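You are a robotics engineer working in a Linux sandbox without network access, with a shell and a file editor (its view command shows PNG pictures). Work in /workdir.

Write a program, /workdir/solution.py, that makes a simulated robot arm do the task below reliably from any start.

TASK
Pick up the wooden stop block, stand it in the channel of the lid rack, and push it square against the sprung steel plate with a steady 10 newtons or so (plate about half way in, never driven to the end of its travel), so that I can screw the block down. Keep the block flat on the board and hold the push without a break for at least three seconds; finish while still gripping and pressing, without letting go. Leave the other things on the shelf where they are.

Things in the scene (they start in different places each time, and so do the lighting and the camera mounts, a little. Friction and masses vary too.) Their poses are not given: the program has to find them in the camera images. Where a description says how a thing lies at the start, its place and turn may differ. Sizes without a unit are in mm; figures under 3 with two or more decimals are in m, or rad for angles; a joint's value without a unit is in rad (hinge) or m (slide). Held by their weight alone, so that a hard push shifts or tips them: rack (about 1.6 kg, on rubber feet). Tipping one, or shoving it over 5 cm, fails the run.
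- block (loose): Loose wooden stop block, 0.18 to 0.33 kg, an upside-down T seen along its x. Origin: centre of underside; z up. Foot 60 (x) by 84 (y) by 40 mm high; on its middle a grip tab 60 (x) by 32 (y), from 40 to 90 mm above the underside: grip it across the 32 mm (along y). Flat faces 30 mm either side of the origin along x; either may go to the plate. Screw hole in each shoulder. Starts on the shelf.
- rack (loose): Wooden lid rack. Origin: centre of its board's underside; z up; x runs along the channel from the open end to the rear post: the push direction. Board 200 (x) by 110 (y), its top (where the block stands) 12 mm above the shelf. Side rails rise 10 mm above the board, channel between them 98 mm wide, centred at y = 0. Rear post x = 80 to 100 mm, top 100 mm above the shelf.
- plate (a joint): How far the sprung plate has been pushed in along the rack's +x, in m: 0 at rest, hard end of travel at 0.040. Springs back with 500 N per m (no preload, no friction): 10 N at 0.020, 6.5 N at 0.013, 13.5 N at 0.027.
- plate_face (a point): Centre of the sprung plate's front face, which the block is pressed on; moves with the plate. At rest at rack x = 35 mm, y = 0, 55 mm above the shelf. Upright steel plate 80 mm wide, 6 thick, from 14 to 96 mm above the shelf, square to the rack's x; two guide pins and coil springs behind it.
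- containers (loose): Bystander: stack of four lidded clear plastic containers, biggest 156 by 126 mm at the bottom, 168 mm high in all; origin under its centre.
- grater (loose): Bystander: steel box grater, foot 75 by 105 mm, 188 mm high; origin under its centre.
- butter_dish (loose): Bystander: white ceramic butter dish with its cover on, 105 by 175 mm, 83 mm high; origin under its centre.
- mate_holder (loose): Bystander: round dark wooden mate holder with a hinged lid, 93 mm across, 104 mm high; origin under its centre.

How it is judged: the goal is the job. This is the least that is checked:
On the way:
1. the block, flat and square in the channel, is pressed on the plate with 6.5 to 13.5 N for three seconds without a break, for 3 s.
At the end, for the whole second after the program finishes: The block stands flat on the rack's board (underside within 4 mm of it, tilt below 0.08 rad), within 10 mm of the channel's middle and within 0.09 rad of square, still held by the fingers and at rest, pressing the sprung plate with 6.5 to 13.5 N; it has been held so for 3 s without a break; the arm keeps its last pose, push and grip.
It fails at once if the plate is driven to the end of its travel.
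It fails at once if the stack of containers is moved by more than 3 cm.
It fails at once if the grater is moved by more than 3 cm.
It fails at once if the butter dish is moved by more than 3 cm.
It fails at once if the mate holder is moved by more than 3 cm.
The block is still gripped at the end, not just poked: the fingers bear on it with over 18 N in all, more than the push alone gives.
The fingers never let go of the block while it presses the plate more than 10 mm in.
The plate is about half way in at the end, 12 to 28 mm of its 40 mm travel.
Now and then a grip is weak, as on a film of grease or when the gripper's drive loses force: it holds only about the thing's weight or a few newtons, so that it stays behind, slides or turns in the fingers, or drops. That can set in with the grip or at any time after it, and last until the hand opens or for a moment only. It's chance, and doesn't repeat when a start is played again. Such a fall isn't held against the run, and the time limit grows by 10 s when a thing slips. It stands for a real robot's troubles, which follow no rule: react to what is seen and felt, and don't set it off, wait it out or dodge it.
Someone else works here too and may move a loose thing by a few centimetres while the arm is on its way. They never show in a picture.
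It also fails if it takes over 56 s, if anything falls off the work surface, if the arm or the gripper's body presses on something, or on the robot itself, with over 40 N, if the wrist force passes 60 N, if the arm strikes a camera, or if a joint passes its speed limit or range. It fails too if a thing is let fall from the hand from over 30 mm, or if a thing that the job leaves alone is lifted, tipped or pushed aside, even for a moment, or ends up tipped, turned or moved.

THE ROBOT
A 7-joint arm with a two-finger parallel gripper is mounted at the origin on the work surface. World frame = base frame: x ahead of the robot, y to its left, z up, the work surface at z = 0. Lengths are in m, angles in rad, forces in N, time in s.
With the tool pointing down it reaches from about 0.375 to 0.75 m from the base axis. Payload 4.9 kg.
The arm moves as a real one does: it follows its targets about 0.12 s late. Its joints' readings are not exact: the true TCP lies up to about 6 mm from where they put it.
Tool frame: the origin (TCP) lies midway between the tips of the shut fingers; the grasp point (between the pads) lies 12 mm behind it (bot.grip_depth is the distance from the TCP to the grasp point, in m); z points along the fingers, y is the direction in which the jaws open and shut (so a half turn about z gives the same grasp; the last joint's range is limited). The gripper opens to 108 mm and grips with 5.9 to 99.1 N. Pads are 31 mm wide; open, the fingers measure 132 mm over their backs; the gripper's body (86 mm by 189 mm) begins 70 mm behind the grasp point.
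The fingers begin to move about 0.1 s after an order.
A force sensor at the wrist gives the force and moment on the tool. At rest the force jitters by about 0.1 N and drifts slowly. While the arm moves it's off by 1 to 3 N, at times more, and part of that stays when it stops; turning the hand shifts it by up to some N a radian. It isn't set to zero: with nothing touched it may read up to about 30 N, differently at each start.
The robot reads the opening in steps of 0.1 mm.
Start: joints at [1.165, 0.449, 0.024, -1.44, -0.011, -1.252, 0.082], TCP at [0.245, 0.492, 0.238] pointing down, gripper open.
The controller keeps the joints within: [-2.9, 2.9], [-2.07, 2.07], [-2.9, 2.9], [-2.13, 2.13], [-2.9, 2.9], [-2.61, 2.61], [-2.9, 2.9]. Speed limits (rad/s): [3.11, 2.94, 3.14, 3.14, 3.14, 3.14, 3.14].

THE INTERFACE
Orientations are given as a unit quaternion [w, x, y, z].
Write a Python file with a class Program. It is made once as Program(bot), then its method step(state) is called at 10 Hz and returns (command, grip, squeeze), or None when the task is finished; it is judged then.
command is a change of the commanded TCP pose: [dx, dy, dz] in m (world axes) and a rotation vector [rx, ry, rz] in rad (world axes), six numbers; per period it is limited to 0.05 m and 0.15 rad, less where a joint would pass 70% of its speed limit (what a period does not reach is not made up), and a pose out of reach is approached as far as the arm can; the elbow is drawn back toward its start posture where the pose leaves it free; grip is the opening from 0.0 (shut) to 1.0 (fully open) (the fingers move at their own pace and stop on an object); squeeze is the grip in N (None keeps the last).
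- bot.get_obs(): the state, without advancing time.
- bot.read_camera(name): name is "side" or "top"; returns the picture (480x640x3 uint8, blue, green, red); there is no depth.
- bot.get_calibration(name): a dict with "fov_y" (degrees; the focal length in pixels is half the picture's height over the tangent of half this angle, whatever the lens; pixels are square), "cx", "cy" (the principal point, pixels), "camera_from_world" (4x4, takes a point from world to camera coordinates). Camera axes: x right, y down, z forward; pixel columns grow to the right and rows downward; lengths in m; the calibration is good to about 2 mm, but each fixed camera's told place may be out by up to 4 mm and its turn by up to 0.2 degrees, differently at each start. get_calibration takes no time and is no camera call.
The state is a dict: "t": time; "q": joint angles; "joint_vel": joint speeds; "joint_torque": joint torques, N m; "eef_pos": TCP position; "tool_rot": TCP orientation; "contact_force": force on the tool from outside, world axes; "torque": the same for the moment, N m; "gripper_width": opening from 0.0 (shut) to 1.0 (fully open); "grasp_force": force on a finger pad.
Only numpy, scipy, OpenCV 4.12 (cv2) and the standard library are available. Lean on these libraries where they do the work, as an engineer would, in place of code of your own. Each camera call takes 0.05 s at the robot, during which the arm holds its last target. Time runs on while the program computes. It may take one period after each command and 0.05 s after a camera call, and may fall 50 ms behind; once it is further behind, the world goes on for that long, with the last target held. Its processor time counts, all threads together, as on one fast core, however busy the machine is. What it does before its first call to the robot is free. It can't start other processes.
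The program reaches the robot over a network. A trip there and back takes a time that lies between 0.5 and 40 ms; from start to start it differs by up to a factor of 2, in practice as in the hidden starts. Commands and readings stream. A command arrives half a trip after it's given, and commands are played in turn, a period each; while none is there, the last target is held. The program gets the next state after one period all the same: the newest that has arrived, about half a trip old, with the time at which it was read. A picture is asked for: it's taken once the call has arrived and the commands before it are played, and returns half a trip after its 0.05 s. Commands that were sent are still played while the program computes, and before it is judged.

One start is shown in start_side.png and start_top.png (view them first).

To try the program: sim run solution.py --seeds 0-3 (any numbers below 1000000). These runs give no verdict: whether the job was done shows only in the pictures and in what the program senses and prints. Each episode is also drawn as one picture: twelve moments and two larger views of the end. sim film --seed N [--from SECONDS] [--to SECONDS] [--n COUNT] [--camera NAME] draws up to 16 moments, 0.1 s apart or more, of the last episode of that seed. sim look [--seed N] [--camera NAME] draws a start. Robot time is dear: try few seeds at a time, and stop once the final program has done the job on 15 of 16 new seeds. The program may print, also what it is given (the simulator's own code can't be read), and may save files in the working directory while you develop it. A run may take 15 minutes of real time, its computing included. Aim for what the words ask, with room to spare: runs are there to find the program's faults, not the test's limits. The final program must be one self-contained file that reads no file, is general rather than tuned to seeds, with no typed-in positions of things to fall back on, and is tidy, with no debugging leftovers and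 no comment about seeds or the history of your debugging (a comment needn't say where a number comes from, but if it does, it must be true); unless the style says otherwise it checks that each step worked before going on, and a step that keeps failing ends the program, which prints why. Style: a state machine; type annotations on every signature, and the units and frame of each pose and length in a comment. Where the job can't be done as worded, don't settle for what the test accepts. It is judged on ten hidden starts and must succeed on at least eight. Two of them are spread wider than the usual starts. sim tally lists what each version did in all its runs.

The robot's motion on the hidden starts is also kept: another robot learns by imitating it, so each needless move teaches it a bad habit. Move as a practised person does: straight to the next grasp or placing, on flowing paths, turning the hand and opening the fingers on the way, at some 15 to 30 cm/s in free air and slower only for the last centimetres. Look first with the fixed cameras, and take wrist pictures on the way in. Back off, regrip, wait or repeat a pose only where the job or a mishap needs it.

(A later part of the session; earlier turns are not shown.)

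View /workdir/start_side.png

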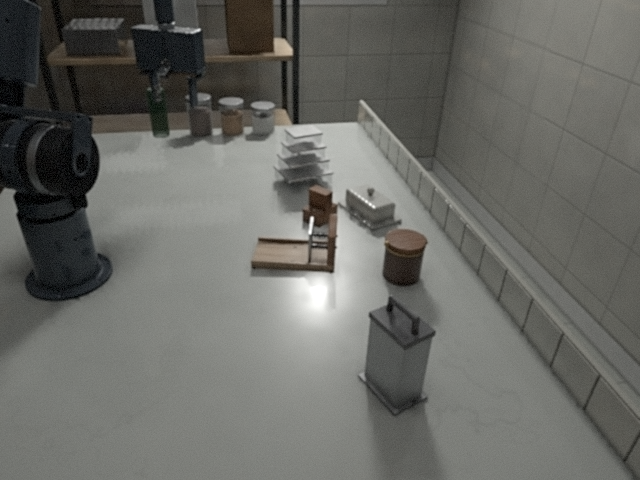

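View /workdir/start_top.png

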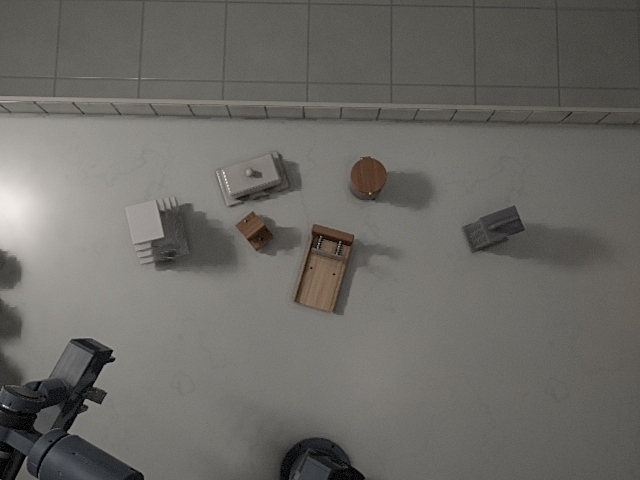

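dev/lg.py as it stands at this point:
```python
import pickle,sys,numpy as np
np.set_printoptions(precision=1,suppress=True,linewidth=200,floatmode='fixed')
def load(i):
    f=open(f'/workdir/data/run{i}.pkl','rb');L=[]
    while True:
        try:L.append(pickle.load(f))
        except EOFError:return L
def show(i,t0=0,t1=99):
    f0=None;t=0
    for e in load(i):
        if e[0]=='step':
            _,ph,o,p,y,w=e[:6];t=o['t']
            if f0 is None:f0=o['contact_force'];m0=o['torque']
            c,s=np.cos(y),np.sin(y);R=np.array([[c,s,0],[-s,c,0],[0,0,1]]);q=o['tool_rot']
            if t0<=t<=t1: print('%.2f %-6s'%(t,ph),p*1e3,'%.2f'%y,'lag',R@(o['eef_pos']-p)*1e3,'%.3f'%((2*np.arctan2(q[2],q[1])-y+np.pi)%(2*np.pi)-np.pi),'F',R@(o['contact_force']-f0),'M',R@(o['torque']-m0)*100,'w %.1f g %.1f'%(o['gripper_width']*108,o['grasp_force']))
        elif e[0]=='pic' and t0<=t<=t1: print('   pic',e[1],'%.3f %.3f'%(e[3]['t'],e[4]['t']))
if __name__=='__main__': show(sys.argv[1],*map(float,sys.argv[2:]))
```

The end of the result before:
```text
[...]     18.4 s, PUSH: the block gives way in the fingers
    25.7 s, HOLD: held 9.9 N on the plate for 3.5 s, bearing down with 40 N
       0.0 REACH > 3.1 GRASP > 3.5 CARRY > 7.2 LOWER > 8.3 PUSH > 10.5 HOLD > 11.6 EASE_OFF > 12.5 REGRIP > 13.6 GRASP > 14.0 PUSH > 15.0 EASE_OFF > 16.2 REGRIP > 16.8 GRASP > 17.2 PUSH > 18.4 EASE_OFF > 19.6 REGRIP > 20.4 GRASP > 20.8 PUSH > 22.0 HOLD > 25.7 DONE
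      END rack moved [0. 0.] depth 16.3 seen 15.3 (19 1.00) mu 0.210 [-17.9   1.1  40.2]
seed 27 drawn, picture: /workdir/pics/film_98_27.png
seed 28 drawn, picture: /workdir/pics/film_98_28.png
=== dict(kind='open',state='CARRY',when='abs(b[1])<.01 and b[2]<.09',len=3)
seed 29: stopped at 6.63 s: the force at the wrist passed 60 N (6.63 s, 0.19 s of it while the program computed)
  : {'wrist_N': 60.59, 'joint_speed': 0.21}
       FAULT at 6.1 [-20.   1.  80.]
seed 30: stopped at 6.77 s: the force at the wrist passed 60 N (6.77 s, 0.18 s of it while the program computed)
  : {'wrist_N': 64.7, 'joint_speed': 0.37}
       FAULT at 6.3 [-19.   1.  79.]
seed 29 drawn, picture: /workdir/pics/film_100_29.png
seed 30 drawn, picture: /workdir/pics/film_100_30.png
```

```bash
cd /workdir; for a in "23 7.2 11.6" "23 16.6 18.1" "26 13 15" "29 5.7 7" "28 11 15.6"; do echo $a; python3 dev/lg.py $a | cut -c1-150; done
```

View /workdir/pics/film_96_25.png

```text
23 7.2 11.6
7.21 LOWER  [551.3 -72.1  79.6] -0.39 lag [0.1 0.1 4.0] -0.000 F [-0.2 -0.3 -1.6] M [-2.8  2.1 36.3] w 32.1 g 24.9
7.31 LOWER  [551.3 -72.1  78.2] -0.39 lag [0.0 0.1 3.5] -0.000 F [ 0.2 -0.5 -1.9] M [-2.5  3.4 33.9] w 32.1 g 24.9
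7.41 LOWER  [551.3 -72.1  76.8] -0.39 lag [0.1 0.1 3.5] -0.000 F [-0.0 -0.0 -1.3] M [-1.6  1.6 34.5] w 32.1 g 24.9
7.51 LOWER  [552.0 -72.0  81.8] -0.39 lag [ 0.0  0.0 -2.0] -0.000 F [-2.4  1.7 15.2] M [-8.1 87.0 21.7] w 32.1 g 25.1
7.61 LOWER  [552.0 -72.0  81.8] -0.39 lag [ 0.2  0.2 -2.3] 0.000 F [-4.3  2.3 21.0] M [-15.2 121.1  17.6] w 32.1 g 25.2
7.71 LOWER  [552.0 -72.0  81.8] -0.39 lag [-0.2 -0.0 -1.7] 0.000 F [-0.0 -0.3 -0.6] M [-6.3  3.9 35.6] w 32.1 g 24.9
7.81 LOWER  [552.4 -70.9  81.8] -0.39 lag [-0.6 -1.3 -1.3] -0.000 F [-0.2 -0.3 -1.6] M [-3.2  3.8 34.8] w 32.1 g 24.9
7.91 LOWER  [552.8 -69.8  81.8] -0.39 lag [-0.4 -2.4 -0.9] -0.000 F [-0.3 -0.6 -1.7] M [-4.2  2.0 35.4] w 32.1 g 24.9
8.01 LOWER  [553.3 -68.7  81.8] -0.39 lag [-0.1 -3.1 -0.6] -0.001 F [-0.1 -0.5 -1.7] M [-3.6  1.6 36.3] w 32.1 g 24.9
8.11 LOWER  [553.7 -67.7  81.8] -0.39 lag [ 0.1 -3.4 -0.3] -0.001 F [-0.2 -0.4 -1.9] M [-3.0  3.2 35.9] w 32.1 g 24.9
8.21 LOWER  [554.1 -66.6  81.8] -0.39 lag [ 0.1 -3.2 -0.1] -0.001 F [-0.3 -0.3 -1.9] M [-3.7  1.7 35.1] w 32.1 g 24.9
8.31 LOWER  [554.6 -65.5  81.8] -0.39 lag [ 0.1 -2.9  0.1] -0.000 F [-0.3 -0.4 -1.7] M [-2.7  1.6 35.5] w 32.1 g 24.9
8.41 LOWER  [554.6 -65.5  81.8] -0.39 lag [ 0.1 -1.6  0.2] -0.000 F [-0.1 -0.7 -1.8] M [-3.6  1.9 35.9] w 32.1 g 24.9
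8.51 LOWER  [554.6 -65.5  81.8] -0.39 lag [ 0.2 -0.4  0.4] 0.000 F [ 0.3 -0.1 -1.9] M [-2.1  2.7 33.7] w 32.1 g 24.9
8.61 LOWER  [554.6 -65.5  80.4] -0.39 lag [0.2 0.1 1.8] 0.000 F [ 0.0 -0.4 -1.9] M [-4.0  2.4 34.6] w 32.1 g 24.9
8.71 LOWER  [554.6 -65.5  79.0] -0.39 lag [0.2 0.4 3.2] 0.000 F [-0.1 -0.2 -1.7] M [-2.1  1.7 36.0] w 32.1 g 24.9
8.81 LOWER  [554.6 -65.5  77.6] -0.39 lag [0.4 0.6 4.1] 0.001 F [-0.3 -0.6 -1.8] M [-2.0  2.3 35.4] w 32.1 g 24.9
8.91 LOWER  [554.6 -65.5  76.2] -0.39 lag [0.4 0.6 3.9] 0.001 F [ 0.0 -0.7 -1.5] M [-3.1  2.2 34.7] w 32.1 g 24.9
9.01 LOWER  [554.6 -65.5  74.8] -0.39 lag [0.1 0.3 3.6] 0.000 F [ 0.3 -0.5 -2.0] M [-3.1  2.5 35.1] w 32.1 g 24.9
9.11 LOWER  [554.6 -65.5  73.4] -0.39 lag [0.1 0.2 3.4] 0.000 F [ 0.1 -0.3 -1.4] M [-3.0  1.7 35.1] w 32.1 g 24.9
9.21 LOWER  [554.6 -65.5  72.0] -0.39 lag [0.1 0.1 3.4] 0.000 F [-0.3 -0.2 -1.4] M [-2.6  2.3 36.1] w 32.1 g 24.9
9.31 LOWER  [554.6 -65.5  70.7] -0.39 lag [0.1 0.0 3.3] -0.000 F [ 0.1 -0.5 -1.2] M [-1.7  1.8 33.3] w 32.1 g 24.9
9.41 LOWER  [554.6 -65.5  69.9] -0.39 lag [0.1 0.0 2.7] -0.000 F [-0.2 -0.4 -1.7] M [-2.3  3.0 35.2] w 32.1 g 24.9
9.51 LOWER  [554.6 -65.5  69.1] -0.39 lag [0.0 0.0 2.1] -0.000 F [-0.2 -0.6 -1.6] M [-2.3  1.4 34.1] w 32.1 g 24.9
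9.61 LOWER  [554.6 -65.5  68.3] -0.39 lag [0.0 0.0 1.9] -0.000 F [-0.2 -0.5  0.1] M [-4.0  1.5 34.7] w 32.1 g 24.9
9.71 PUSH   [555.5 -65.9  67.6] -0.39 lag [-0.6 -0.0  2.4] -0.000 F [-1.3 -1.1  7.6] M [ 6.2 42.2 37.1] w 32.1 g 24.9
9.81 PUSH   [557.4 -66.6  67.2] -0.39 lag [-2.6 -0.1  2.7] 0.000 F [-4.0 -0.7 19.6] M [ 23.1 126.8  43.4] w 31.8 g 89.9
9.91 PUSH   [560.1 -67.8  67.1] -0.39 lag [-5.6 -0.1  2.8] 0.000 F [-10.0  -0.2  31.4] M [ 38.1 242.9  42.2] w 31.8 g 89.9
10.01 PUSH   [562.9 -68.9  67.0] -0.39 lag [-7.3 -0.1  2.9] 0.000 F [-9.7 -0.7 32.5] M [ 29.5 242.7  36.2] w 31.8 g 89.9
10.11 PUSH   [565.7 -70.0  67.0] -0.39 lag [-7.6 -0.1  2.8] -0.000 F [-10.3  -0.2  35.5] M [ 34.0 267.5  38.8] w 31.8 g 89.9
10.21 PUSH   [568.5 -71.1  67.0] -0.39 lag [-7.6 -0.1  2.8] -0.001 F [-10.7  -0.3  36.9] M [ 34.6 272.1  39.2] w 31.8 g 89.9
10.31 PUSH   [571.3 -72.3  67.1] -0.39 lag [-7.6 -0.1  2.7] -0.001 F [-10.9  -0.7  36.1] M [ 34.2 271.9  37.6] w 31.8 g 89.9
10.41 PUSH   [574.0 -73.4  67.0] -0.39 lag [-7.6 -0.1  2.7] -0.001 F [-10.8   0.0  35.3] M [ 32.1 266.6  38.0] w 31.8 g 89.9
10.51 PUSH   [576.8 -74.5  67.0] -0.39 lag [-7.6 -0.1  2.8] -0.001 F [-10.7  -0.2  35.1] M [ 33.7 264.4  38.0] w 31.8 g 89.9
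10.61 PUSH   [579.6 -75.7  67.0] -0.39 lag [-7.6 -0.1  2.8] -0.001 F [-10.3  -0.4  34.4] M [ 33.2 261.3  39.3] w 31.8 g 89.9
10.71 PUSH   [582.4 -76.8  67.0] -0.39 lag [-7.6 -0.1  2.8] -0.001 F [-10.5  -0.6  34.3] M [ 33.8 259.2  37.5] w 31.8 g 89.9
10.81 PUSH   [585.2 -77.9  66.9] -0.39 lag [-7.7 -0.1  2.8] -0.001 F [-11.2  -0.1  34.1] M [ 36.9 277.4  40.5] w 31.8 g 89.9
10.91 PUSH   [587.9 -79.0  66.9] -0.39 lag [-8.0 -0.1  2.8] -0.000 F [-12.5  -0.3  35.3] M [ 39.4 298.5  46.8] w 31.8 g 89.9
11.01 HOLD   [587.9 -79.0  66.9] -0.39 lag [-5.4 -0.1  2.8] -0.000 F [-14.0  -0.0  36.6] M [ 42.2 325.7  52.1] w 31.8 g 89.9
11.11 HOLD   [587.9 -79.0  66.9] -0.39 lag [-2.8 -0.1  2.8] 0.000 F [-15.8  -0.4  39.3] M [ 46.4 359.8  55.9] w 31.8 g 89.9
11.21 HOLD   [587.9 -79.0  67.0] -0.39 lag [-1.8 -0.1  2.7] 0.000 F [-16.2  -0.0  39.9] M [ 49.3 364.3  58.2] w 31.8 g 89.9
11.31 HOLD   [587.9 -79.0  67.0] -0.39 lag [-1.7 -0.1  2.6] 0.000 F [-15.6  -0.2  38.3] M [ 49.3 345.8  53.5] w 31.8 g 89.9
11.41 EASE_OFF [584.4 -77.6  67.7] -0.39 lag [ 2.2 -0.1  2.0] 0.001 F [-15.7  -0.2  39.0] M [ 48.4 350.9  53.4] w 31.8 g 89.9
11.51 EASE_OFF [580.1 -75.9  68.6] -0.39 lag [ 6.8 -0.0  1.1] 0.000 F [-14.6  -0.0  39.9] M [ 52.5 330.5  54.4] w 31.8 g 89.9
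23 16.6 18.1
16.64 HOLD   [600.7 -84.5  68.6] -0.39 lag [-3.7 -0.0  1.7] -0.001 F [-21.2   0.6  38.2] M [ 24.4 428.8  44.8] w 31.8 g 89.9
16.74 HOLD   [600.7 -84.5  68.7] -0.39 lag [-3.7 -0.0  1.7] -0.001 F [-21.0   0.3  38.2] M [ 25.2 424.8  46.3] w 31.8 g 89.9
16.84 HOLD   [600.7 -84.5  68.7] -0.39 lag [-3.7 -0.0  1.6] -0.001 F [-20.9   0.5  38.0] M [ 25.9 423.7  45.6] w 31.8 g 89.9
16.94 HOLD   [600.7 -84.5  68.8] -0.39 lag [-3.7 -0.0  1.5] -0.001 F [-20.9   0.4  37.8] M [ 25.2 421.2  45.7] w 31.8 g 89.9
17.04 HOLD   [600.7 -84.5  68.8] -0.39 lag [-3.7 -0.0  1.5] -0.001 F [-20.9   0.4  37.6] M [ 25.5 419.4  45.3] w 31.8 g 89.9
17.14 HOLD   [600.7 -84.5  68.9] -0.39 lag [-3.7 -0.0  1.4] -0.001 F [-20.6   0.4  37.7] M [ 25.7 417.4  45.8] w 31.8 g 89.9
17.24 HOLD   [600.7 -84.5  68.9] -0.39 lag [-3.6 -0.0  1.4] -0.001 F [-20.5   0.4  36.6] M [ 23.3 415.4  44.1] w 31.8 g 89.9
17.34 HOLD   [600.7 -84.5  68.9] -0.39 lag [-3.7 -0.0  1.4] -0.001 F [-20.4   0.4  36.1] M [ 22.4 411.4  46.3] w 31.8 g 89.9
17.44 HOLD   [600.7 -84.5  68.9] -0.39 lag [-3.7 -0.0  1.4] -0.001 F [-20.4   0.4  36.0] M [ 22.5 412.2  47.0] w 31.8 g 89.9
17.54 HOLD   [600.7 -84.5  68.9] -0.39 lag [-3.6 -0.0  1.4] -0.001 F [-20.4   0.3  35.9] M [ 22.4 413.7  46.7] w 31.8 g 89.9
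17.64 EASE_OFF [596.7 -82.8  69.1] -0.39 lag [1.2 0.0 1.0] -0.000 F [-3.0 -0.5 -0.2] M [-28.2  77.4  55.7] w 31.8 g 67.4
17.74 EASE_OFF [601.8 -84.7  64.9] -0.39 lag [-3.5 -0.1  4.9] -0.000 F [-10.1   0.8  21.5] M [-17.5 225.9  49.0] w 31.8 g 90.0
17.84 EASE_OFF [601.8 -84.7  64.9] -0.39 lag [-3.7 -0.1  4.9] 0.000 F [-4.3  0.1 19.6] M [-57.8 128.1  56.4] w 31.8 g 90.1
17.94 EASE_OFF [601.8 -84.7  64.9] -0.39 lag [-3.5 -0.1  4.7] -0.000 F [-19.9   2.0  52.2] M [  0.8 464.9  56.7] w 31.8 g 90.0
26 13 15
13.01 PUSH   [ 439.8 -162.9   68.5] 0.21 lag [-10.3  -1.9   1.8] -0.001 F [-15.0  -1.1  36.0] M [-45.6 309.8  14.4] w 31.8 g 89.7
13.11 PUSH   [ 442.0 -162.4   68.6] 0.21 lag [-10.1  -1.9   1.8] -0.001 F [-16.0  -1.1  37.1] M [-48.2 341.5  19.3] w 31.8 g 89.7
13.21 PUSH   [ 443.5 -162.1   68.6] 0.21 lag [-9.1 -1.9  1.7] -0.001 F [-17.1  -0.4  37.7] M [-51.3 368.6  23.0] w 31.8 g 89.7
13.31 PUSH   [ 444.7 -161.8   68.7] 0.21 lag [-8.1 -1.9  1.6] -0.001 F [-18.4  -0.7  37.3] M [-54.0 391.7  25.1] w 31.8 g 89.6
13.41 PUSH   [ 445.7 -161.6   68.8] 0.21 lag [-7.6 -1.8  1.6] -0.001 F [-18.9  -1.3  37.2] M [-60.1 402.4  28.1] w 31.8 g 89.6
13.51 PUSH   [ 446.4 -161.5   68.8] 0.21 lag [-7.0 -1.9  1.6] -0.001 F [-19.3  -1.1  36.1] M [-64.8 411.0  30.9] w 31.8 g 89.6
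13.61 PUSH   [ 446.9 -161.4   68.8] 0.21 lag [-6.6 -1.8  1.6] -0.001 F [-19.2  -1.4  35.3] M [-67.8 417.2  30.4] w 31.8 g 89.6
13.71 PUSH   [ 447.4 -161.3   68.9] 0.21 lag [-6.5 -1.8  1.5] -0.001 F [-20.4  -1.0  38.2] M [-63.5 435.3  32.1] w 31.8 g 89.6
13.81 PUSH   [ 447.9 -161.2   69.2] 0.21 lag [-6.9 -1.8  1.2] -0.001 F [-22.5   0.2  45.6] M [-40.3 469.6  34.0] w 31.8 g 89.6
13.91 PUSH   [ 448.4 -161.1   69.4] 0.21 lag [-7.2 -1.8  0.9] -0.001 F [-21.9   0.4  44.8] M [-37.2 454.3  33.4] w 31.8 g 89.6
14.01 HOLD   [ 448.4 -161.1   69.4] 0.21 lag [-6.5 -1.8  0.9] -0.001 F [-21.8  -0.1  41.0] M [-59.3 452.5  31.4] w 31.8 g 89.6
14.11 HOLD   [ 448.4 -161.1   69.4] 0.21 lag [-6.0 -1.9  0.9] -0.001 F [-21.2  -1.0  38.3] M [-68.6 444.4  30.8] w 31.8 g 89.6
14.21 HOLD   [ 448.4 -161.1   69.4] 0.21 lag [-5.6 -1.8  1.0] -0.001 F [-20.2  -1.1  34.9] M [-72.5 431.9  30.9] w 31.8 g 89.6
14.31 EASE_OFF [ 444.2 -162.2   69.6] 0.21 lag [-0.3 -1.5  0.8] -0.001 F [-16.8  -1.1  30.9] M [-79.5 354.1  17.2] w 31.8 g 89.7
14.41 EASE_OFF [ 436.7 -164.3   69.8] 0.21 lag [ 7.9 -1.1  0.5] -0.001 F [-15.1  -0.8  30.4] M [-68.9 313.2  17.9] w 31.8 g 89.7
14.51 EASE_OFF [ 448.7 -162.2   66.8] 0.21 lag [-4.9 -0.6  3.5] 0.000 F [-4.5  1.0 23.0] M [-6.3 64.9 38.7] w 31.8 g 89.6
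14.61 EASE_OFF [ 448.7 -162.2   66.8] 0.21 lag [-8.3 -0.6  3.5] 0.000 F [-4.9 -0.3 16.6] M [-35.7  90.6  35.9] w 31.8 g 89.6
14.71 EASE_OFF [ 448.7 -162.2   66.8] 0.21 lag [-8.3 -0.7  3.4] 0.000 F [-25.0   6.6  64.3] M [ 92.7 522.2  42.9] w 31.8 g 89.6
29 5.7 7
5.76 CARRY  [ 522.7 -274.1  145.3] -0.24 lag [-7.5  9.5 21.6] -0.003 F [ 0.7 -1.7 -2.4] M [-11.4   3.6  -3.1] w 32.1 g 25.0
5.86 CARRY  [ 522.7 -274.1  132.1] -0.24 lag [-3.9  5.0 30.2] 0.001 F [-0.0 -0.9 -1.7] M [-2.1  2.2 -4.2] w 32.1 g 25.0
5.96 CARRY  [ 522.7 -274.1  121.2] -0.24 lag [ 0.3  2.1 30.3] 0.002 F [ 1.6 -0.2 -2.2] M [-3.1 -8.8 -3.5] w 32.1 g 25.0
6.06 CARRY  [ 522.7 -274.1  112.4] -0.24 lag [ 0.2  1.2 25.1] 0.002 F [-0.4  0.5 -2.4] M [-1.9  1.6 -3.4] w 32.1 g 25.0
6.16 CARRY  [ 522.7 -274.1  105.2] -0.24 lag [-0.3  1.0 20.1] 0.002 F [-0.0  0.0 -3.7] M [ 1.2  1.9 -3.7] w 32.1 g 25.0
6.26 CARRY  [ 522.7 -274.1   99.3] -0.24 lag [ 0.1  0.6 16.8] 0.001 F [-0.2 -0.8 -0.4] M [ 1.8  2.4 -3.3] w 33.5 g 0.0
6.36 CARRY  [ 522.7 -274.1   94.4] -0.24 lag [ 0.3  0.3 14.1] 0.001 F [ 0.5 -0.3 -0.0] M [ 1.5  2.5 -3.6] w 33.9 g 0.0
6.46 CARRY  [ 522.7 -274.1   90.5] -0.24 lag [ 0.2  0.1 11.6] 0.000 F [ 0.3 -0.5 -0.5] M [ 0.2  3.8 -2.9] w 34.0 g 0.0
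6.56 CARRY  [ 521.3 -276.5  104.3] -0.24 lag [ 1.0  0.7 -5.9] 0.001 F [-7.4 -5.2 40.9] M [-160.8  179.8  -18.3] w 28.7 g 20.8
28 11 15.6
11.08 HOLD   [ 541.6 -227.4   68.6] -0.47 lag [-2.6 -1.2  1.8] 0.000 F [-19.2   0.5  36.9] M [-58.0 372.0 -11.0] w 31.8 g 90.0
11.18 HOLD   [ 541.6 -227.4   68.6] -0.47 lag [-2.6 -1.2  1.9] 0.000 F [-18.7   0.5  36.0] M [-58.4 357.8 -10.6] w 31.8 g 90.0
11.28 HOLD   [ 541.6 -227.4   68.6] -0.47 lag [-2.6 -1.1  1.9] 0.000 F [-18.3   0.6  35.4] M [-59.1 348.4 -10.8] w 31.8 g 90.0
11.38 HOLD   [ 541.6 -227.4   68.6] -0.47 lag [-2.6 -1.1  1.8] 0.000 F [-17.9   0.7  35.1] M [-58.5 338.5 -11.7] w 31.8 g 90.0
11.48 HOLD   [ 541.6 -227.4   68.6] -0.47 lag [-2.6 -1.1  1.8] 0.000 F [-18.0   0.5  35.3] M [-58.4 338.5 -11.6] w 31.8 g 90.0
11.58 EASE_OFF [ 537.7 -225.5   68.8] -0.47 lag [ 3.9 -0.3  0.7] 0.000 F [-5.4 -1.7  4.5] M [-51.8  96.8 -14.0] w 33.5 g 2.3
11.68 EASE_OFF [ 542.7 -228.6   63.3] -0.47 lag [-2.5  0.2  5.5] 0.000 F [-4.1 -0.6  4.8] M [-33.7  78.9 -12.6] w 33.9 g 2.1
11.78 EASE_OFF [ 542.7 -228.6   63.3] -0.47 lag [-4.4  0.4  4.3] 0.000 F [-3.5  2.2  2.2] M [20.8 69.3 -9.7] w 28.7 g 2.3
11.88 EASE_OFF [ 542.7 -228.6   63.3] -0.47 lag [-2.9  0.8  2.5] 0.000 F [-4.7  2.1  3.1] M [ 14.6  89.0 -13.9] w 16.4 g 2.2
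11.98 EASE_OFF [ 542.7 -228.6   63.3] -0.47 lag [-1.3  0.3 -0.1] 0.000 F [-5.1  0.3  2.0] M [-14.2 100.5 -17.4] w 3.9 g 2.5
12.08 EASE_OFF [ 542.7 -228.6   63.3] -0.47 lag [-1.1 -0.2 -0.7] -0.000 F [-5.2  0.6  0.6] M [-19.1 107.8 -20.3] w 0.5 g 2.5
12.18 EASE_OFF [ 540.9 -227.7   63.5] -0.47 lag [ 1.1 -0.2 -0.9] -0.000 F [-5.3  0.5  2.8] M [-20.4 106.5 -20.1] w 0.5 g 2.6
12.28 EASE_OFF [ 539.2 -226.8   63.6] -0.47 lag [ 3.3 -0.2 -1.0] -0.000 F [-5.5  0.4  1.9] M [-28.1 107.6 -21.3] w 0.5 g 2.6
12.38 EASE_OFF [ 537.4 -225.9   63.7] -0.47 lag [ 4.6 -0.3 -1.0] -0.000 F [-4.7  0.7  1.3] M [-14.7  99.5 -19.8] w 0.5 g 2.4
12.48 REGRIP [ 537.4 -225.9   63.7] -0.47 lag [ 2.7 -0.3 -0.9] -0.000 F [-2.8  0.8 -3.4] M [ -5.5  74.5 -18.0] w 0.5 g 2.2
12.58 REGRIP [ 537.4 -225.9   63.7] -0.47 lag [ 0.9 -0.4 -0.5] -0.001 F [-2.5 -0.3 -3.4] M [-35.3  59.9 -19.4] w 0.5 g 1.8
12.68 REGRIP [ 537.4 -225.9   63.7] -0.47 lag [ 0.6 -0.6  0.2] -0.001 F [-2.8 -1.2 -0.5] M [-59.7  59.8 -23.2] w 5.8 g 1.5
12.78 REGRIP [ 537.4 -225.9   63.7] -0.47 lag [ 0.5 -0.8  0.4] -0.000 F [-2.9 -2.4  0.3] M [-84.4  59.5 -21.2] w 18.0 g 1.4
12.88 REGRIP [ 537.4 -225.9   63.7] -0.47 lag [ 0.2 -0.3  0.2] 0.000 F [-2.9 -2.5 -0.1] M [-85.1  59.3 -21.5] w 31.1 g 1.4
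12.98 REGRIP [ 537.4 -225.9   63.7] -0.47 lag [0.1 0.1 0.1] 0.000 F [-2.7 -2.4  0.2] M [-85.4  58.2 -18.2] w 44.4 g 1.3
   pic side 13.083 13.158
13.08 REGRIP [ 533.7 -224.1   65.1] -0.47 lag [ 4.1  0.1 -1.4] 0.000 F [-2.6 -2.5  0.1] M [-84.1  58.6 -15.9] w 54.2 g 1.3
13.26 REGRIP [ 528.4 -221.6   67.3] -0.47 lag [ 9.8  0.2 -3.6] 0.000 F [-2.1 -2.4 -0.1] M [-81.0  49.6 -16.5] w 55.9 g 1.2
13.36 REGRIP [ 524.1 -219.5   69.0] -0.47 lag [12.2  0.2 -4.8] 0.001 F [-0.5 -0.3 -1.0] M [-45.6  17.7 -18.1] w 56.0 g 0.5
13.46 REGRIP [ 521.7 -218.3   70.0] -0.47 lag [10.4  0.6 -3.7] 0.001 F [-0.3 -0.0  0.2] M [-30.5  -2.5 -21.7] w 56.0 g 0.0
13.56 GRASP  [ 521.7 -218.3   70.0] -0.47 lag [ 5.3  0.4 -1.0] 0.000 F [-0.5 -0.6  0.5] M [-33.8   1.5 -21.5] w 56.0 g 0.0
13.66 GRASP  [ 521.7 -218.3   70.0] -0.47 lag [1.9 0.2 0.5] 0.000 F [-0.5  0.0  0.2] M [-31.9   1.0 -20.9] w 56.0 g 0.0
13.76 GRASP  [ 521.7 -218.3   70.0] -0.47 lag [0.7 0.2 0.7] 0.000 F [-0.2 -0.2  0.3] M [-33.5  -2.6 -22.3] w 50.7 g 0.0
13.86 GRASP  [ 521.7 -218.3   70.0] -0.47 lag [0.6 0.3 0.5] 0.000 F [0.4 0.7 0.7] M [-15.5 -10.3 -21.7] w 38.4 g 0.3
13.96 PUSH   [ 522.6 -218.7   69.2] -0.47 lag [-0.5  0.2  1.3] -0.000 F [ 0.5 -0.1  3.1] M [-37.5 -11.7 -23.2] w 32.1 g 24.9
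14.06 PUSH   [ 524.4 -219.7   68.5] -0.47 lag [-2.5  0.2  2.0] -0.000 F [-0.7 -0.1  5.9] M [-40.4  13.7 -27.5] w 31.6 g 89.8
14.16 PUSH   [ 527.1 -221.0   68.0] -0.47 lag [-5.3  0.1  2.4] -0.000 F [-3.0  0.9 14.2] M [-23.5  76.4 -27.8] w 31.6 g 89.8
14.26 PUSH   [ 529.8 -222.3   67.7] -0.47 lag [-7.5  0.1  2.6] -0.000 F [-7.5  2.0 24.8] M [  4.7 214.1 -26.2] w 31.6 g 89.8
14.36 PUSH   [ 532.4 -223.6   67.6] -0.47 lag [-8.1 -0.1  2.8] -0.000 F [-8.2  0.8 28.6] M [-16.4 228.0 -22.5] w 31.6 g 89.8
14.46 PUSH   [ 535.1 -225.0   67.5] -0.47 lag [-8.2 -0.3  2.8] -0.000 F [-9.1 -0.2 31.9] M [-17.5 256.6 -23.5] w 31.6 g 89.8
14.56 PUSH   [ 537.8 -226.4   67.5] -0.47 lag [-8.2 -0.4  2.8] -0.000 F [-9.5 -0.2 32.6] M [-21.1 264.1 -22.3] w 31.6 g 89.8
14.66 PUSH   [ 540.5 -227.7   67.4] -0.47 lag [-8.2 -0.5  2.8] -0.000 F [-10.2  -0.0  34.1] M [-19.0 277.9 -20.0] w 31.6 g 89.9
14.76 PUSH   [ 543.1 -229.1   67.5] -0.47 lag [-8.6 -0.5  2.8] -0.000 F [-11.3   0.1  35.3] M [-14.6 309.6 -17.0] w 31.6 g 90.4
14.86 PUSH   [ 545.8 -230.4   67.5] -0.47 lag [-8.9 -0.4  2.8] -0.000 F [-12.4   0.7  35.1] M [ -7.9 333.2 -12.7] w 31.6 g 91.1
14.96 EASE_OFF [ 541.9 -228.5   67.9] -0.47 lag [-1.8 -0.3  2.3] -0.000 F [-13.6   0.3  36.2] M [ -4.9 351.5  -9.0] w 31.6 g 91.7
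15.06 EASE_OFF [ 535.2 -225.2   68.5] -0.47 lag [ 8.0 -0.2  1.6] -0.000 F [-14.2   0.8  41.2] M [  3.4 383.7  -7.1] w 31.6 g 92.1
15.16 EASE_OFF [ 529.8 -222.6   69.1] -0.47 lag [13.5 -0.2  1.1] 0.000 F [-10.2   0.5  40.1] M [ -5.2 257.3  -7.1] w 31.6 g 92.0
15.26 EASE_OFF [ 539.6 -227.7   63.3] -0.47 lag [-1.8  0.0  5.7] 0.000 F [-1.3  0.3  1.9] M [-43.1  25.1 -16.2] w 32.0 g 31.4
15.36 EASE_OFF [ 539.6 -227.7   63.3] -0.47 lag [-8.1  0.0  4.9] 0.000 F [-2.1  0.3 -0.1] M [-41.2  10.7 -20.5] w 32.0 g 26.5
15.46 EASE_OFF [ 539.6 -227.7   63.3] -0.47 lag [-4.1  0.2  3.5] -0.000 F [-3.1  0.3  2.8] M [-43.9  65.3 -18.6] w 32.0 g 27.0
15.56 EASE_OFF [ 539.6 -227.7   63.3] -0.47 lag [-1.8  0.2  3.1] -0.000 F [-17.2   3.8  54.0] M [ 58.7 474.3 -14.2] w 31.6 g 91.1
```

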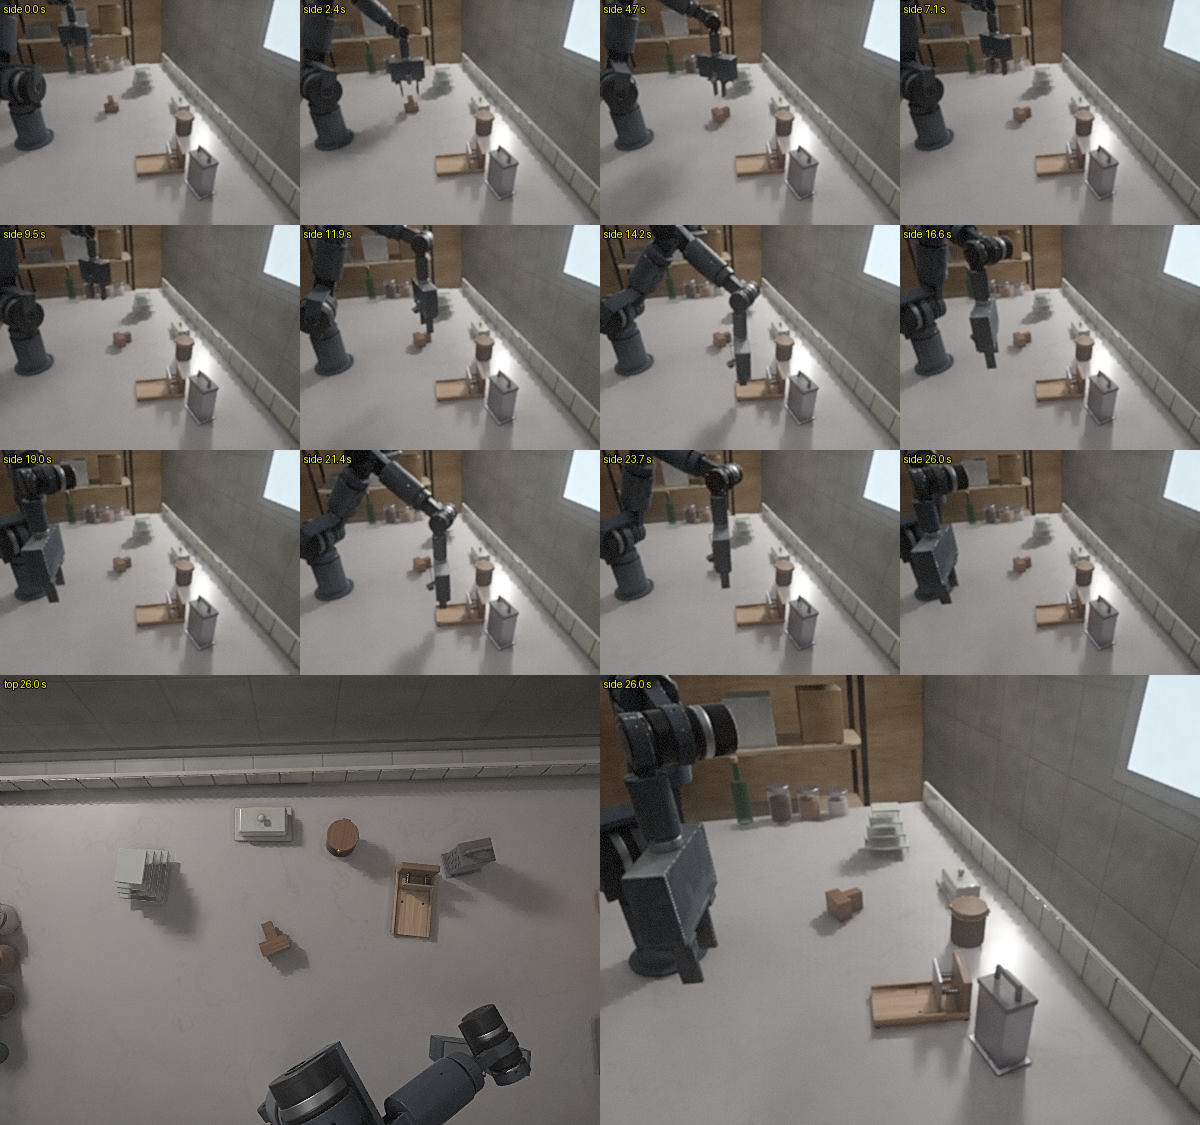

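```bash
cd /workdir; cat > dev/mv.py <<'E'
import sys;sys.path.insert(0,'dev')
from lg import *
for i,t in (('p2',1.6),('p3',2.7),('p8',2.2),('p9',3.2),(13,2.4),(16,2.4),(18,3.0),(20,2.6),(23,1.5),(24,2.8),(27,2.2),(35,2.8)):
    L=load(i);O=[e[2] for e in L if e[0]=='step'];T=[o['t'] for o in O];p=np.array([np.interp(t,T,[o['eef_pos'][k] for o in O]) for k in range(3)])
    e=[e for e in L if e[0]=='pic' and e[5]=='REACH'][0];b=e[6]['block'][0];q=e[4]['eef_pos']
    print(i,'moved at',t,'ground %.0f z %.0f dist %.0f'%(np.hypot(*(p-b)[:2])*1e3,p[2]*1e3,np.linalg.norm(p-b)*1e3),'| pic at %.2f'%(e[4]['t']-.05),'ground %.0f z %.0f'%(np.hypot(*(q-b)[:2])*1e3,q[2]*1e3))
E
python3 dev/mv.py; python3 dev/lg.py 15 0 9 | awk '{print}' | cut -c1-150 | sed -n '28,38p;70,84p'
```

```text
p2 moved at 1.6 ground 47 z 189 dist 195 | pic at 1.89 ground 1 z 148
p3 moved at 2.7 ground 211 z 211 dist 299 | pic at 3.58 ground 1 z 150
p8 moved at 2.2 ground 56 z 184 dist 193 | pic at 2.56 ground 1 z 145
p9 moved at 3.2 ground 43 z 191 dist 195 | pic at 3.48 ground 1 z 149
13 moved at 2.4 ground 175 z 200 dist 266 | pic at 3.18 ground 1 z 146
16 moved at 2.4 ground 162 z 210 dist 266 | pic at 3.08 ground 1 z 157
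18 moved at 3.0 ground 71 z 198 dist 210 | pic at 3.39 ground 1 z 147
20 moved at 2.6 ground 178 z 210 dist 275 | pic at 3.34 ground 1 z 154
23 moved at 1.5 ground 184 z 212 dist 281 | pic at 2.35 ground 2 z 147
24 moved at 2.8 ground 162 z 208 dist 264 | pic at 3.54 ground 0 z 143
27 moved at 2.2 ground 208 z 205 dist 292 | pic at 3.06 ground 1 z 151
35 moved at 2.8 ground 206 z 210 dist 295 | pic at 3.73 ground 0 z 139
2.83 REACH  [473.1 175.7  64.0] 0.40 lag [ 0.1  0.6 18.2] 0.001 F [ 0.1  0.1 -0.7] M [-2.1 -4.9 -3.0] w 80.0 g 0.0
2.93 REACH  [473.1 175.7  58.0] 0.40 lag [ 0.1  0.4 16.1] 0.001 F [-0.1 -0.1  0.3] M [-3.3 -4.7 -4.0] w 80.0 g 0.0
3.03 GRASP  [473.1 175.7  58.0] 0.40 lag [0.1 0.5 9.5] -0.000 F [-0.4 -0.7  0.5] M [-0.4 -5.3 -3.3] w 76.3 g 0.0
3.13 GRASP  [473.1 175.7  58.0] 0.40 lag [0.2 0.2 3.6] -0.000 F [ 0.0 -0.3 -0.1] M [-3.4 -6.3 -3.2] w 64.5 g 0.0
3.23 GRASP  [473.1 175.7  58.0] 0.40 lag [-0.3  0.2  0.3] -0.000 F [-0.0  0.3 -0.3] M [-2.7 -2.9 -4.2] w 51.5 g 0.0
3.33 GRASP  [473.1 175.7  58.0] 0.40 lag [-0.1  0.0 -0.2] -0.000 F [-0.0  0.2  0.2] M [-3.1 -5.6 -2.1] w 38.3 g 0.0
   pic side 3.433 3.525
3.43 CARRY  [473.1 175.7  62.4] 0.40 lag [-0.1  0.0 -4.7] -0.000 F [ 0.2 -0.2 -1.3] M [-12.2  -7.0  -2.6] w 32.1 g 25.0
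3.62 CARRY  [473.1 175.3  74.8] 0.40 lag [ -0.0   0.4 -17.0] -0.000 F [-0.3  0.3 -2.9] M [-2.5 -1.3 -2.8] w 32.1 g 25.0
3.73 CARRY  [473.0 173.8  95.1] 0.39 lag [ -0.0   1.6 -35.4] 0.005 F [-0.7  0.8 -3.5] M [-4.1 -5.6 -2.5] w 32.1 g 25.0
3.83 CARRY  [472.9 169.0 121.9] 0.35 lag [  1.1   6.0 -54.1] 0.043 F [-0.7  0.6 -4.9] M [-1.3 -5.9 -2.7] w 32.1 g 25.0
7.02 LOWER  [ 463.3 -165.6   75.7] -0.46 lag [0.1 0.0 3.7] 0.000 F [-0.2 -0.0 -2.2] M [ -2.4 -10.7  -8.5] w 32.1 g 25.0
7.12 LOWER  [ 463.3 -165.6   74.3] -0.46 lag [0.0 0.0 3.6] 0.000 F [ 0.3  0.1 -2.4] M [ -2.0 -11.1  -9.1] w 32.1 g 25.0
7.22 LOWER  [ 463.3 -165.6   72.9] -0.46 lag [0.0 0.0 3.6] -0.000 F [ 0.3 -0.3 -2.7] M [ -0.9 -11.3  -8.6] w 32.1 g 25.0
7.32 LOWER  [ 463.3 -165.6   71.5] -0.46 lag [0.0 0.0 3.6] 0.000 F [ 0.0 -0.6 -2.3] M [ -1.7 -11.8  -9.3] w 32.1 g 25.0
7.42 LOWER  [ 463.3 -165.6   70.6] -0.46 lag [0.0 0.0 3.1] 0.000 F [ 0.2 -0.1 -2.7] M [ -2.7 -12.2  -7.3] w 32.1 g 25.0
7.52 LOWER  [ 463.3 -165.6   69.8] -0.46 lag [0.0 0.0 2.5] 0.000 F [ 0.1 -0.1 -2.6] M [ -2.3 -13.0  -7.3] w 32.1 g 25.0
7.62 LOWER  [ 463.3 -165.6   69.0] -0.46 lag [-0.0  0.0  2.1] 0.000 F [ 0.2 -0.3 -2.4] M [ -2.4 -11.3  -7.7] w 32.1 g 25.0
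7.72 LOWER  [ 463.3 -165.6   68.2] -0.46 lag [0.0 0.0 2.0] 0.000 F [ 0.0 -0.3 -2.5] M [ -3.7 -11.5  -7.9] w 32.1 g 25.0
7.82 PUSH   [ 463.4 -165.6   71.9] -0.46 lag [ 0.0  0.0 -2.0] 0.000 F [-6.7  2.5 26.1] M [ 34.7 131.6 -11.5] w 32.1 g 25.0
7.92 PUSH   [ 463.4 -165.6   71.9] -0.46 lag [ 0.0 -0.0 -2.0] 0.000 F [-6.9  2.6 29.5] M [ 39.8 139.1 -11.2] w 32.1 g 25.0
8.02 PUSH   [ 463.4 -165.6   71.9] -0.46 lag [ 0.1 -0.1 -1.7] 0.000 F [-0.6 -0.1 -2.8] M [-1.1 -7.1 -7.5] w 32.1 g 25.0
8.12 PUSH   [ 463.8 -164.9   71.9] -0.46 lag [ 0.1 -0.8 -1.0] 0.000 F [-0.2 -0.0 -2.5] M [ -2.4 -11.7  -8.5] w 32.1 g 25.0
8.22 PUSH   [ 464.1 -164.2   71.9] -0.46 lag [ 0.0 -1.6 -0.6] -0.000 F [ 0.0 -0.1 -2.4] M [ -3.0 -12.3  -9.1] w 32.1 g 25.0
8.32 PUSH   [ 464.5 -163.5   71.9] -0.46 lag [ 0.0 -2.1 -0.3] -0.000 F [-0.1 -0.3 -2.6] M [ -3.5 -10.7  -7.0] w 32.1 g 25.0
8.42 PUSH   [ 464.8 -162.8   71.9] -0.46 lag [ 0.0 -2.0 -0.2] -0.000 F [-0.1 -0.5 -2.5] M [ -0.7 -11.6  -9.2] w 32.1 g 25.0
```

```bash
cd /workdir; python3 dev/lg.py 27 17.6 21 | cut -c1-150;  python3 dev/lg.py 27 9.4 11 | cut -c1-150
```

```text
17.62 GRASP  [645.0 132.4  70.0] -0.18 lag [0.5 0.4 0.6] 0.001 F [-0.4 -0.2  0.2] M [-3.1  2.7 -2.4] w 50.7 g 0.0
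17.73 GRASP  [645.0 132.4  70.0] -0.18 lag [0.4 0.4 0.4] 0.000 F [-0.4 -0.1 -0.3] M [-4.3 -0.1 -2.2] w 38.4 g 0.0
17.82 PUSH   [646.0 132.2  69.2] -0.18 lag [-0.6  0.3  1.2] 0.000 F [-0.6  0.6  1.4] M [-1.7  6.3 -2.0] w 32.1 g 24.9
17.93 PUSH   [648.0 131.9  68.3] -0.18 lag [-2.6  0.3  2.1] 0.000 F [-0.3  0.6  2.0] M [-6.9 -1.4 -0.1] w 31.8 g 89.7
18.02 PUSH   [650.9 131.3  67.7] -0.18 lag [-5.3  0.4  2.6] -0.000 F [-2.9 -0.1 10.0] M [-28.3  53.7  -3.0] w 31.8 g 89.8
18.12 PUSH   [653.9 130.8  67.2] -0.18 lag [-6.6  0.3  3.1] -0.001 F [-3.8 -0.0 14.9] M [-25.5  79.4  -4.6] w 31.8 g 89.8
18.23 PUSH   [656.8 130.3  66.9] -0.18 lag [-6.9  0.2  3.4] -0.001 F [-4.9  0.0 20.1] M [-29.0 110.9  -1.8] w 31.8 g 89.8
18.32 PUSH   [659.8 129.8  66.6] -0.18 lag [-6.7  0.3  3.6] -0.001 F [-5.9 -0.1 23.9] M [-29.9 134.9  -1.9] w 31.8 g 89.8
18.43 PUSH   [662.7 129.2  66.4] -0.18 lag [-6.6  0.3  3.8] -0.001 F [-6.4 -0.3 26.8] M [-29.2 151.6  -0.9] w 31.8 g 89.8
18.52 PUSH   [665.7 128.7  66.3] -0.18 lag [-6.6  0.3  3.9] -0.001 F [-7.3  0.3 28.8] M [-29.0 177.6  -1.0] w 31.8 g 89.8
18.62 PUSH   [668.6 128.2  66.2] -0.18 lag [-7.0  0.3  4.0] -0.001 F [-8.7 -0.4 31.3] M [-30.1 210.9   6.4] w 31.8 g 89.7
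18.73 PUSH   [671.6 127.7  66.1] -0.18 lag [-7.3  0.3  4.0] -0.001 F [-11.1  -0.3  33.0] M [-30.2 243.9  10.3] w 31.8 g 89.7
18.82 PUSH   [674.2 127.2  66.1] -0.18 lag [-7.3  0.4  4.0] -0.000 F [-12.9  -0.7  34.2] M [-29.0 277.8  16.4] w 31.8 g 89.7
18.93 PUSH   [675.7 126.9  66.1] -0.18 lag [-6.2  0.4  4.0] -0.000 F [-14.4  -0.5  35.7] M [-27.1 312.8  20.9] w 31.8 g 89.7
19.02 PUSH   [676.7 126.7  66.2] -0.18 lag [-4.8  0.4  3.9] -0.000 F [-15.8  -0.3  37.4] M [-26.6 342.1  25.3] w 31.8 g 89.7
19.12 PUSH   [677.5 126.6  66.3] -0.18 lag [-3.9  0.4  3.8] 0.000 F [-16.3  -0.7  38.1] M [-23.9 361.6  28.0] w 31.8 g 89.7
19.23 PUSH   [678.1 126.5  66.3] -0.18 lag [-3.5  0.4  3.8] 0.000 F [-17.0  -0.8  36.7] M [-26.1 369.7  28.3] w 31.8 g 89.7
19.32 PUSH   [678.6 126.4  66.4] -0.18 lag [-3.2  0.4  3.8] 0.000 F [-17.0  -0.6  36.3] M [-25.1 371.9  29.7] w 31.8 g 89.7
19.43 PUSH   [679.1 126.3  66.4] -0.18 lag [-3.1  0.4  3.7] 0.000 F [-17.3  -0.6  35.9] M [-25.2 377.7  28.8] w 31.8 g 89.7
19.52 PUSH   [679.1 126.3  66.2] -0.18 lag [-2.2  0.4  3.9] 0.000 F [-15.0  -0.4  33.5] M [-23.6 317.9  17.5] w 31.8 g 89.7
19.62 PUSH   [679.1 126.3  66.1] -0.18 lag [-1.5  0.4  4.0] -0.000 F [-15.0  -0.4  33.9] M [-23.7 320.7  17.9] w 31.8 g 89.7
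19.73 PUSH   [679.1 126.3  66.0] -0.18 lag [-1.3  0.4  4.1] -0.000 F [-15.4  -0.3  35.0] M [-23.5 330.4  17.0] w 31.8 g 89.7
19.82 PUSH   [679.1 126.3  65.9] -0.18 lag [-1.3  0.4  4.2] -0.000 F [-15.6  -0.4  35.5] M [-25.2 334.5  14.4] w 31.8 g 89.7
19.93 PUSH   [680.1 126.1  65.8] -0.18 lag [-2.3  0.4  4.3] -0.000 F [-15.7  -0.5  36.1] M [-24.5 338.7  17.2] w 31.8 g 89.7
20.02 PUSH   [681.6 125.9  65.7] -0.18 lag [-3.9  0.4  4.4] -0.000 F [-16.5  -0.5  37.1] M [-24.3 357.2  16.6] w 31.8 g 89.7
20.12 PUSH   [682.4 125.7  65.7] -0.18 lag [-4.5  0.4  4.4] -0.000 F [-16.7  -1.0  37.1] M [-24.2 356.9  14.3] w 31.8 g 89.7
20.23 HOLD   [682.4 125.7  65.7] -0.18 lag [-2.6  0.5  4.4] -0.000 F [-15.6  -0.3  37.7] M [-25.0 340.7  16.3] w 31.8 g 89.7
20.32 HOLD   [682.4 125.7  65.7] -0.18 lag [-1.6  0.5  4.4] -0.000 F [-16.1  -0.6  39.2] M [-24.1 353.2  14.5] w 31.8 g 89.7
20.43 HOLD   [682.4 125.7  65.6] -0.18 lag [-1.2  0.5  4.5] -0.000 F [-16.3  -0.3  38.6] M [-22.7 351.5  14.8] w 31.8 g 89.7
20.52 HOLD   [682.4 125.7  65.5] -0.18 lag [-1.2  0.5  4.5] -0.000 F [-16.3  -0.4  38.0] M [-24.6 350.4  14.7] w 31.8 g 89.7
20.62 HOLD   [682.4 125.7  65.5] -0.18 lag [-1.2  0.5  4.6] -0.000 F [-16.4  -0.4  38.2] M [-25.9 351.7  12.3] w 31.8 g 89.7
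20.73 HOLD   [682.4 125.7  65.4] -0.18 lag [-1.2  0.5  4.6] -0.000 F [-16.5  -0.5  38.4] M [-25.9 356.3  10.3] w 31.8 g 89.7
20.82 HOLD   [682.4 125.7  65.4] -0.18 lag [-1.2  0.5  4.7] -0.000 F [-16.8  -0.7  38.7] M [-27.3 360.3  10.5] w 31.8 g 89.7
20.93 HOLD   [682.4 125.7  65.4] -0.18 lag [-1.2  0.5  4.7] -0.000 F [-17.0  -0.6  39.7] M [-25.3 365.9   9.3] w 31.8 g 89.7
9.47 PUSH   [656.7 129.7  64.9] -0.18 lag [-5.9 -0.3  4.0] 0.000 F [-6.3  0.0 30.8] M [-96.2 153.5 -10.5] w 31.8 g 90.1
9.57 PUSH   [659.7 129.1  64.8] -0.18 lag [-5.8 -0.3  4.1] 0.000 F [-6.6 -0.4 31.0] M [-97.3 157.1 -10.3] w 31.8 g 90.1
9.68 PUSH   [662.6 128.6  64.7] -0.18 lag [-6.0 -0.3  4.2] 0.000 F [-7.4  0.2 31.9] M [-94.6 180.1  -3.8] w 31.8 g 90.1
9.78 PUSH   [665.6 128.1  64.7] -0.18 lag [-6.3 -0.3  4.1] 0.000 F [-9.3 -0.2 33.6] M [-94.6 205.7   2.1] w 31.8 g 90.1
9.88 PUSH   [668.5 127.5  64.7] -0.18 lag [-6.6 -0.2  4.2] 0.000 F [-10.2  -0.2  34.2] M [-93.7 233.0   4.8] w 31.8 g 90.1
9.97 PUSH   [671.5 127.0  64.7] -0.18 lag [-7.0 -0.2  4.1] 0.000 F [-11.6  -0.3  35.2] M [-91.1 257.3   9.4] w 31.8 g 90.1
10.07 PUSH   [673.4 126.7  64.7] -0.18 lag [-6.2 -0.2  4.1] 0.000 F [-12.8  -0.5  35.7] M [-88.4 280.6  11.7] w 31.8 g 90.1
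10.18 PUSH   [674.7 126.5  64.8] -0.18 lag [-4.9 -0.2  4.0] 0.001 F [-14.8  -0.2  36.7] M [-86.7 304.9  13.8] w 31.8 g 90.1
10.28 PUSH   [675.6 126.3  64.9] -0.18 lag [-3.8 -0.2  3.9] 0.001 F [-15.5  -0.3  37.8] M [-86.9 324.5  11.6] w 31.8 g 90.1
10.38 PUSH   [676.2 126.2  64.9] -0.18 lag [-3.1 -0.1  3.8] 0.001 F [-16.1  -0.5  37.2] M [-83.6 332.7  10.9] w 31.8 g 90.1
10.47 PUSH   [676.7 126.1  65.0] -0.18 lag [-2.7 -0.1  3.8] 0.001 F [-16.8  -0.5  36.4] M [-84.8 335.6   8.0] w 31.8 g 90.1
10.57 PUSH   [677.2 126.0  65.0] -0.18 lag [-2.5 -0.2  3.8] 0.001 F [-16.9  -0.5  35.5] M [-82.9 338.5   8.1] w 31.8 g 90.1
10.68 HOLD   [677.2 126.0  65.0] -0.18 lag [-2.0 -0.1  3.8] 0.001 F [-16.9  -0.7  35.3] M [-82.7 340.3   7.4] w 31.8 g 90.1
10.78 HOLD   [677.2 126.0  65.0] -0.18 lag [-1.6 -0.1  3.8] 0.001 F [-17.2  -0.4  35.7] M [-83.6 344.3   6.7] w 31.8 g 90.1
10.88 HOLD   [677.2 126.0  64.9] -0.18 lag [-1.3 -0.1  3.9] 0.001 F [-14.5  -0.1  32.8] M [-72.1 285.0   6.0] w 31.8 g 90.1
10.97 HOLD   [677.2 126.0  64.9] -0.18 lag [-1.1 -0.1  3.8] 0.001 F [-15.1  -0.0  34.8] M [-74.3 298.5   6.9] w 31.8 g 90.1
```

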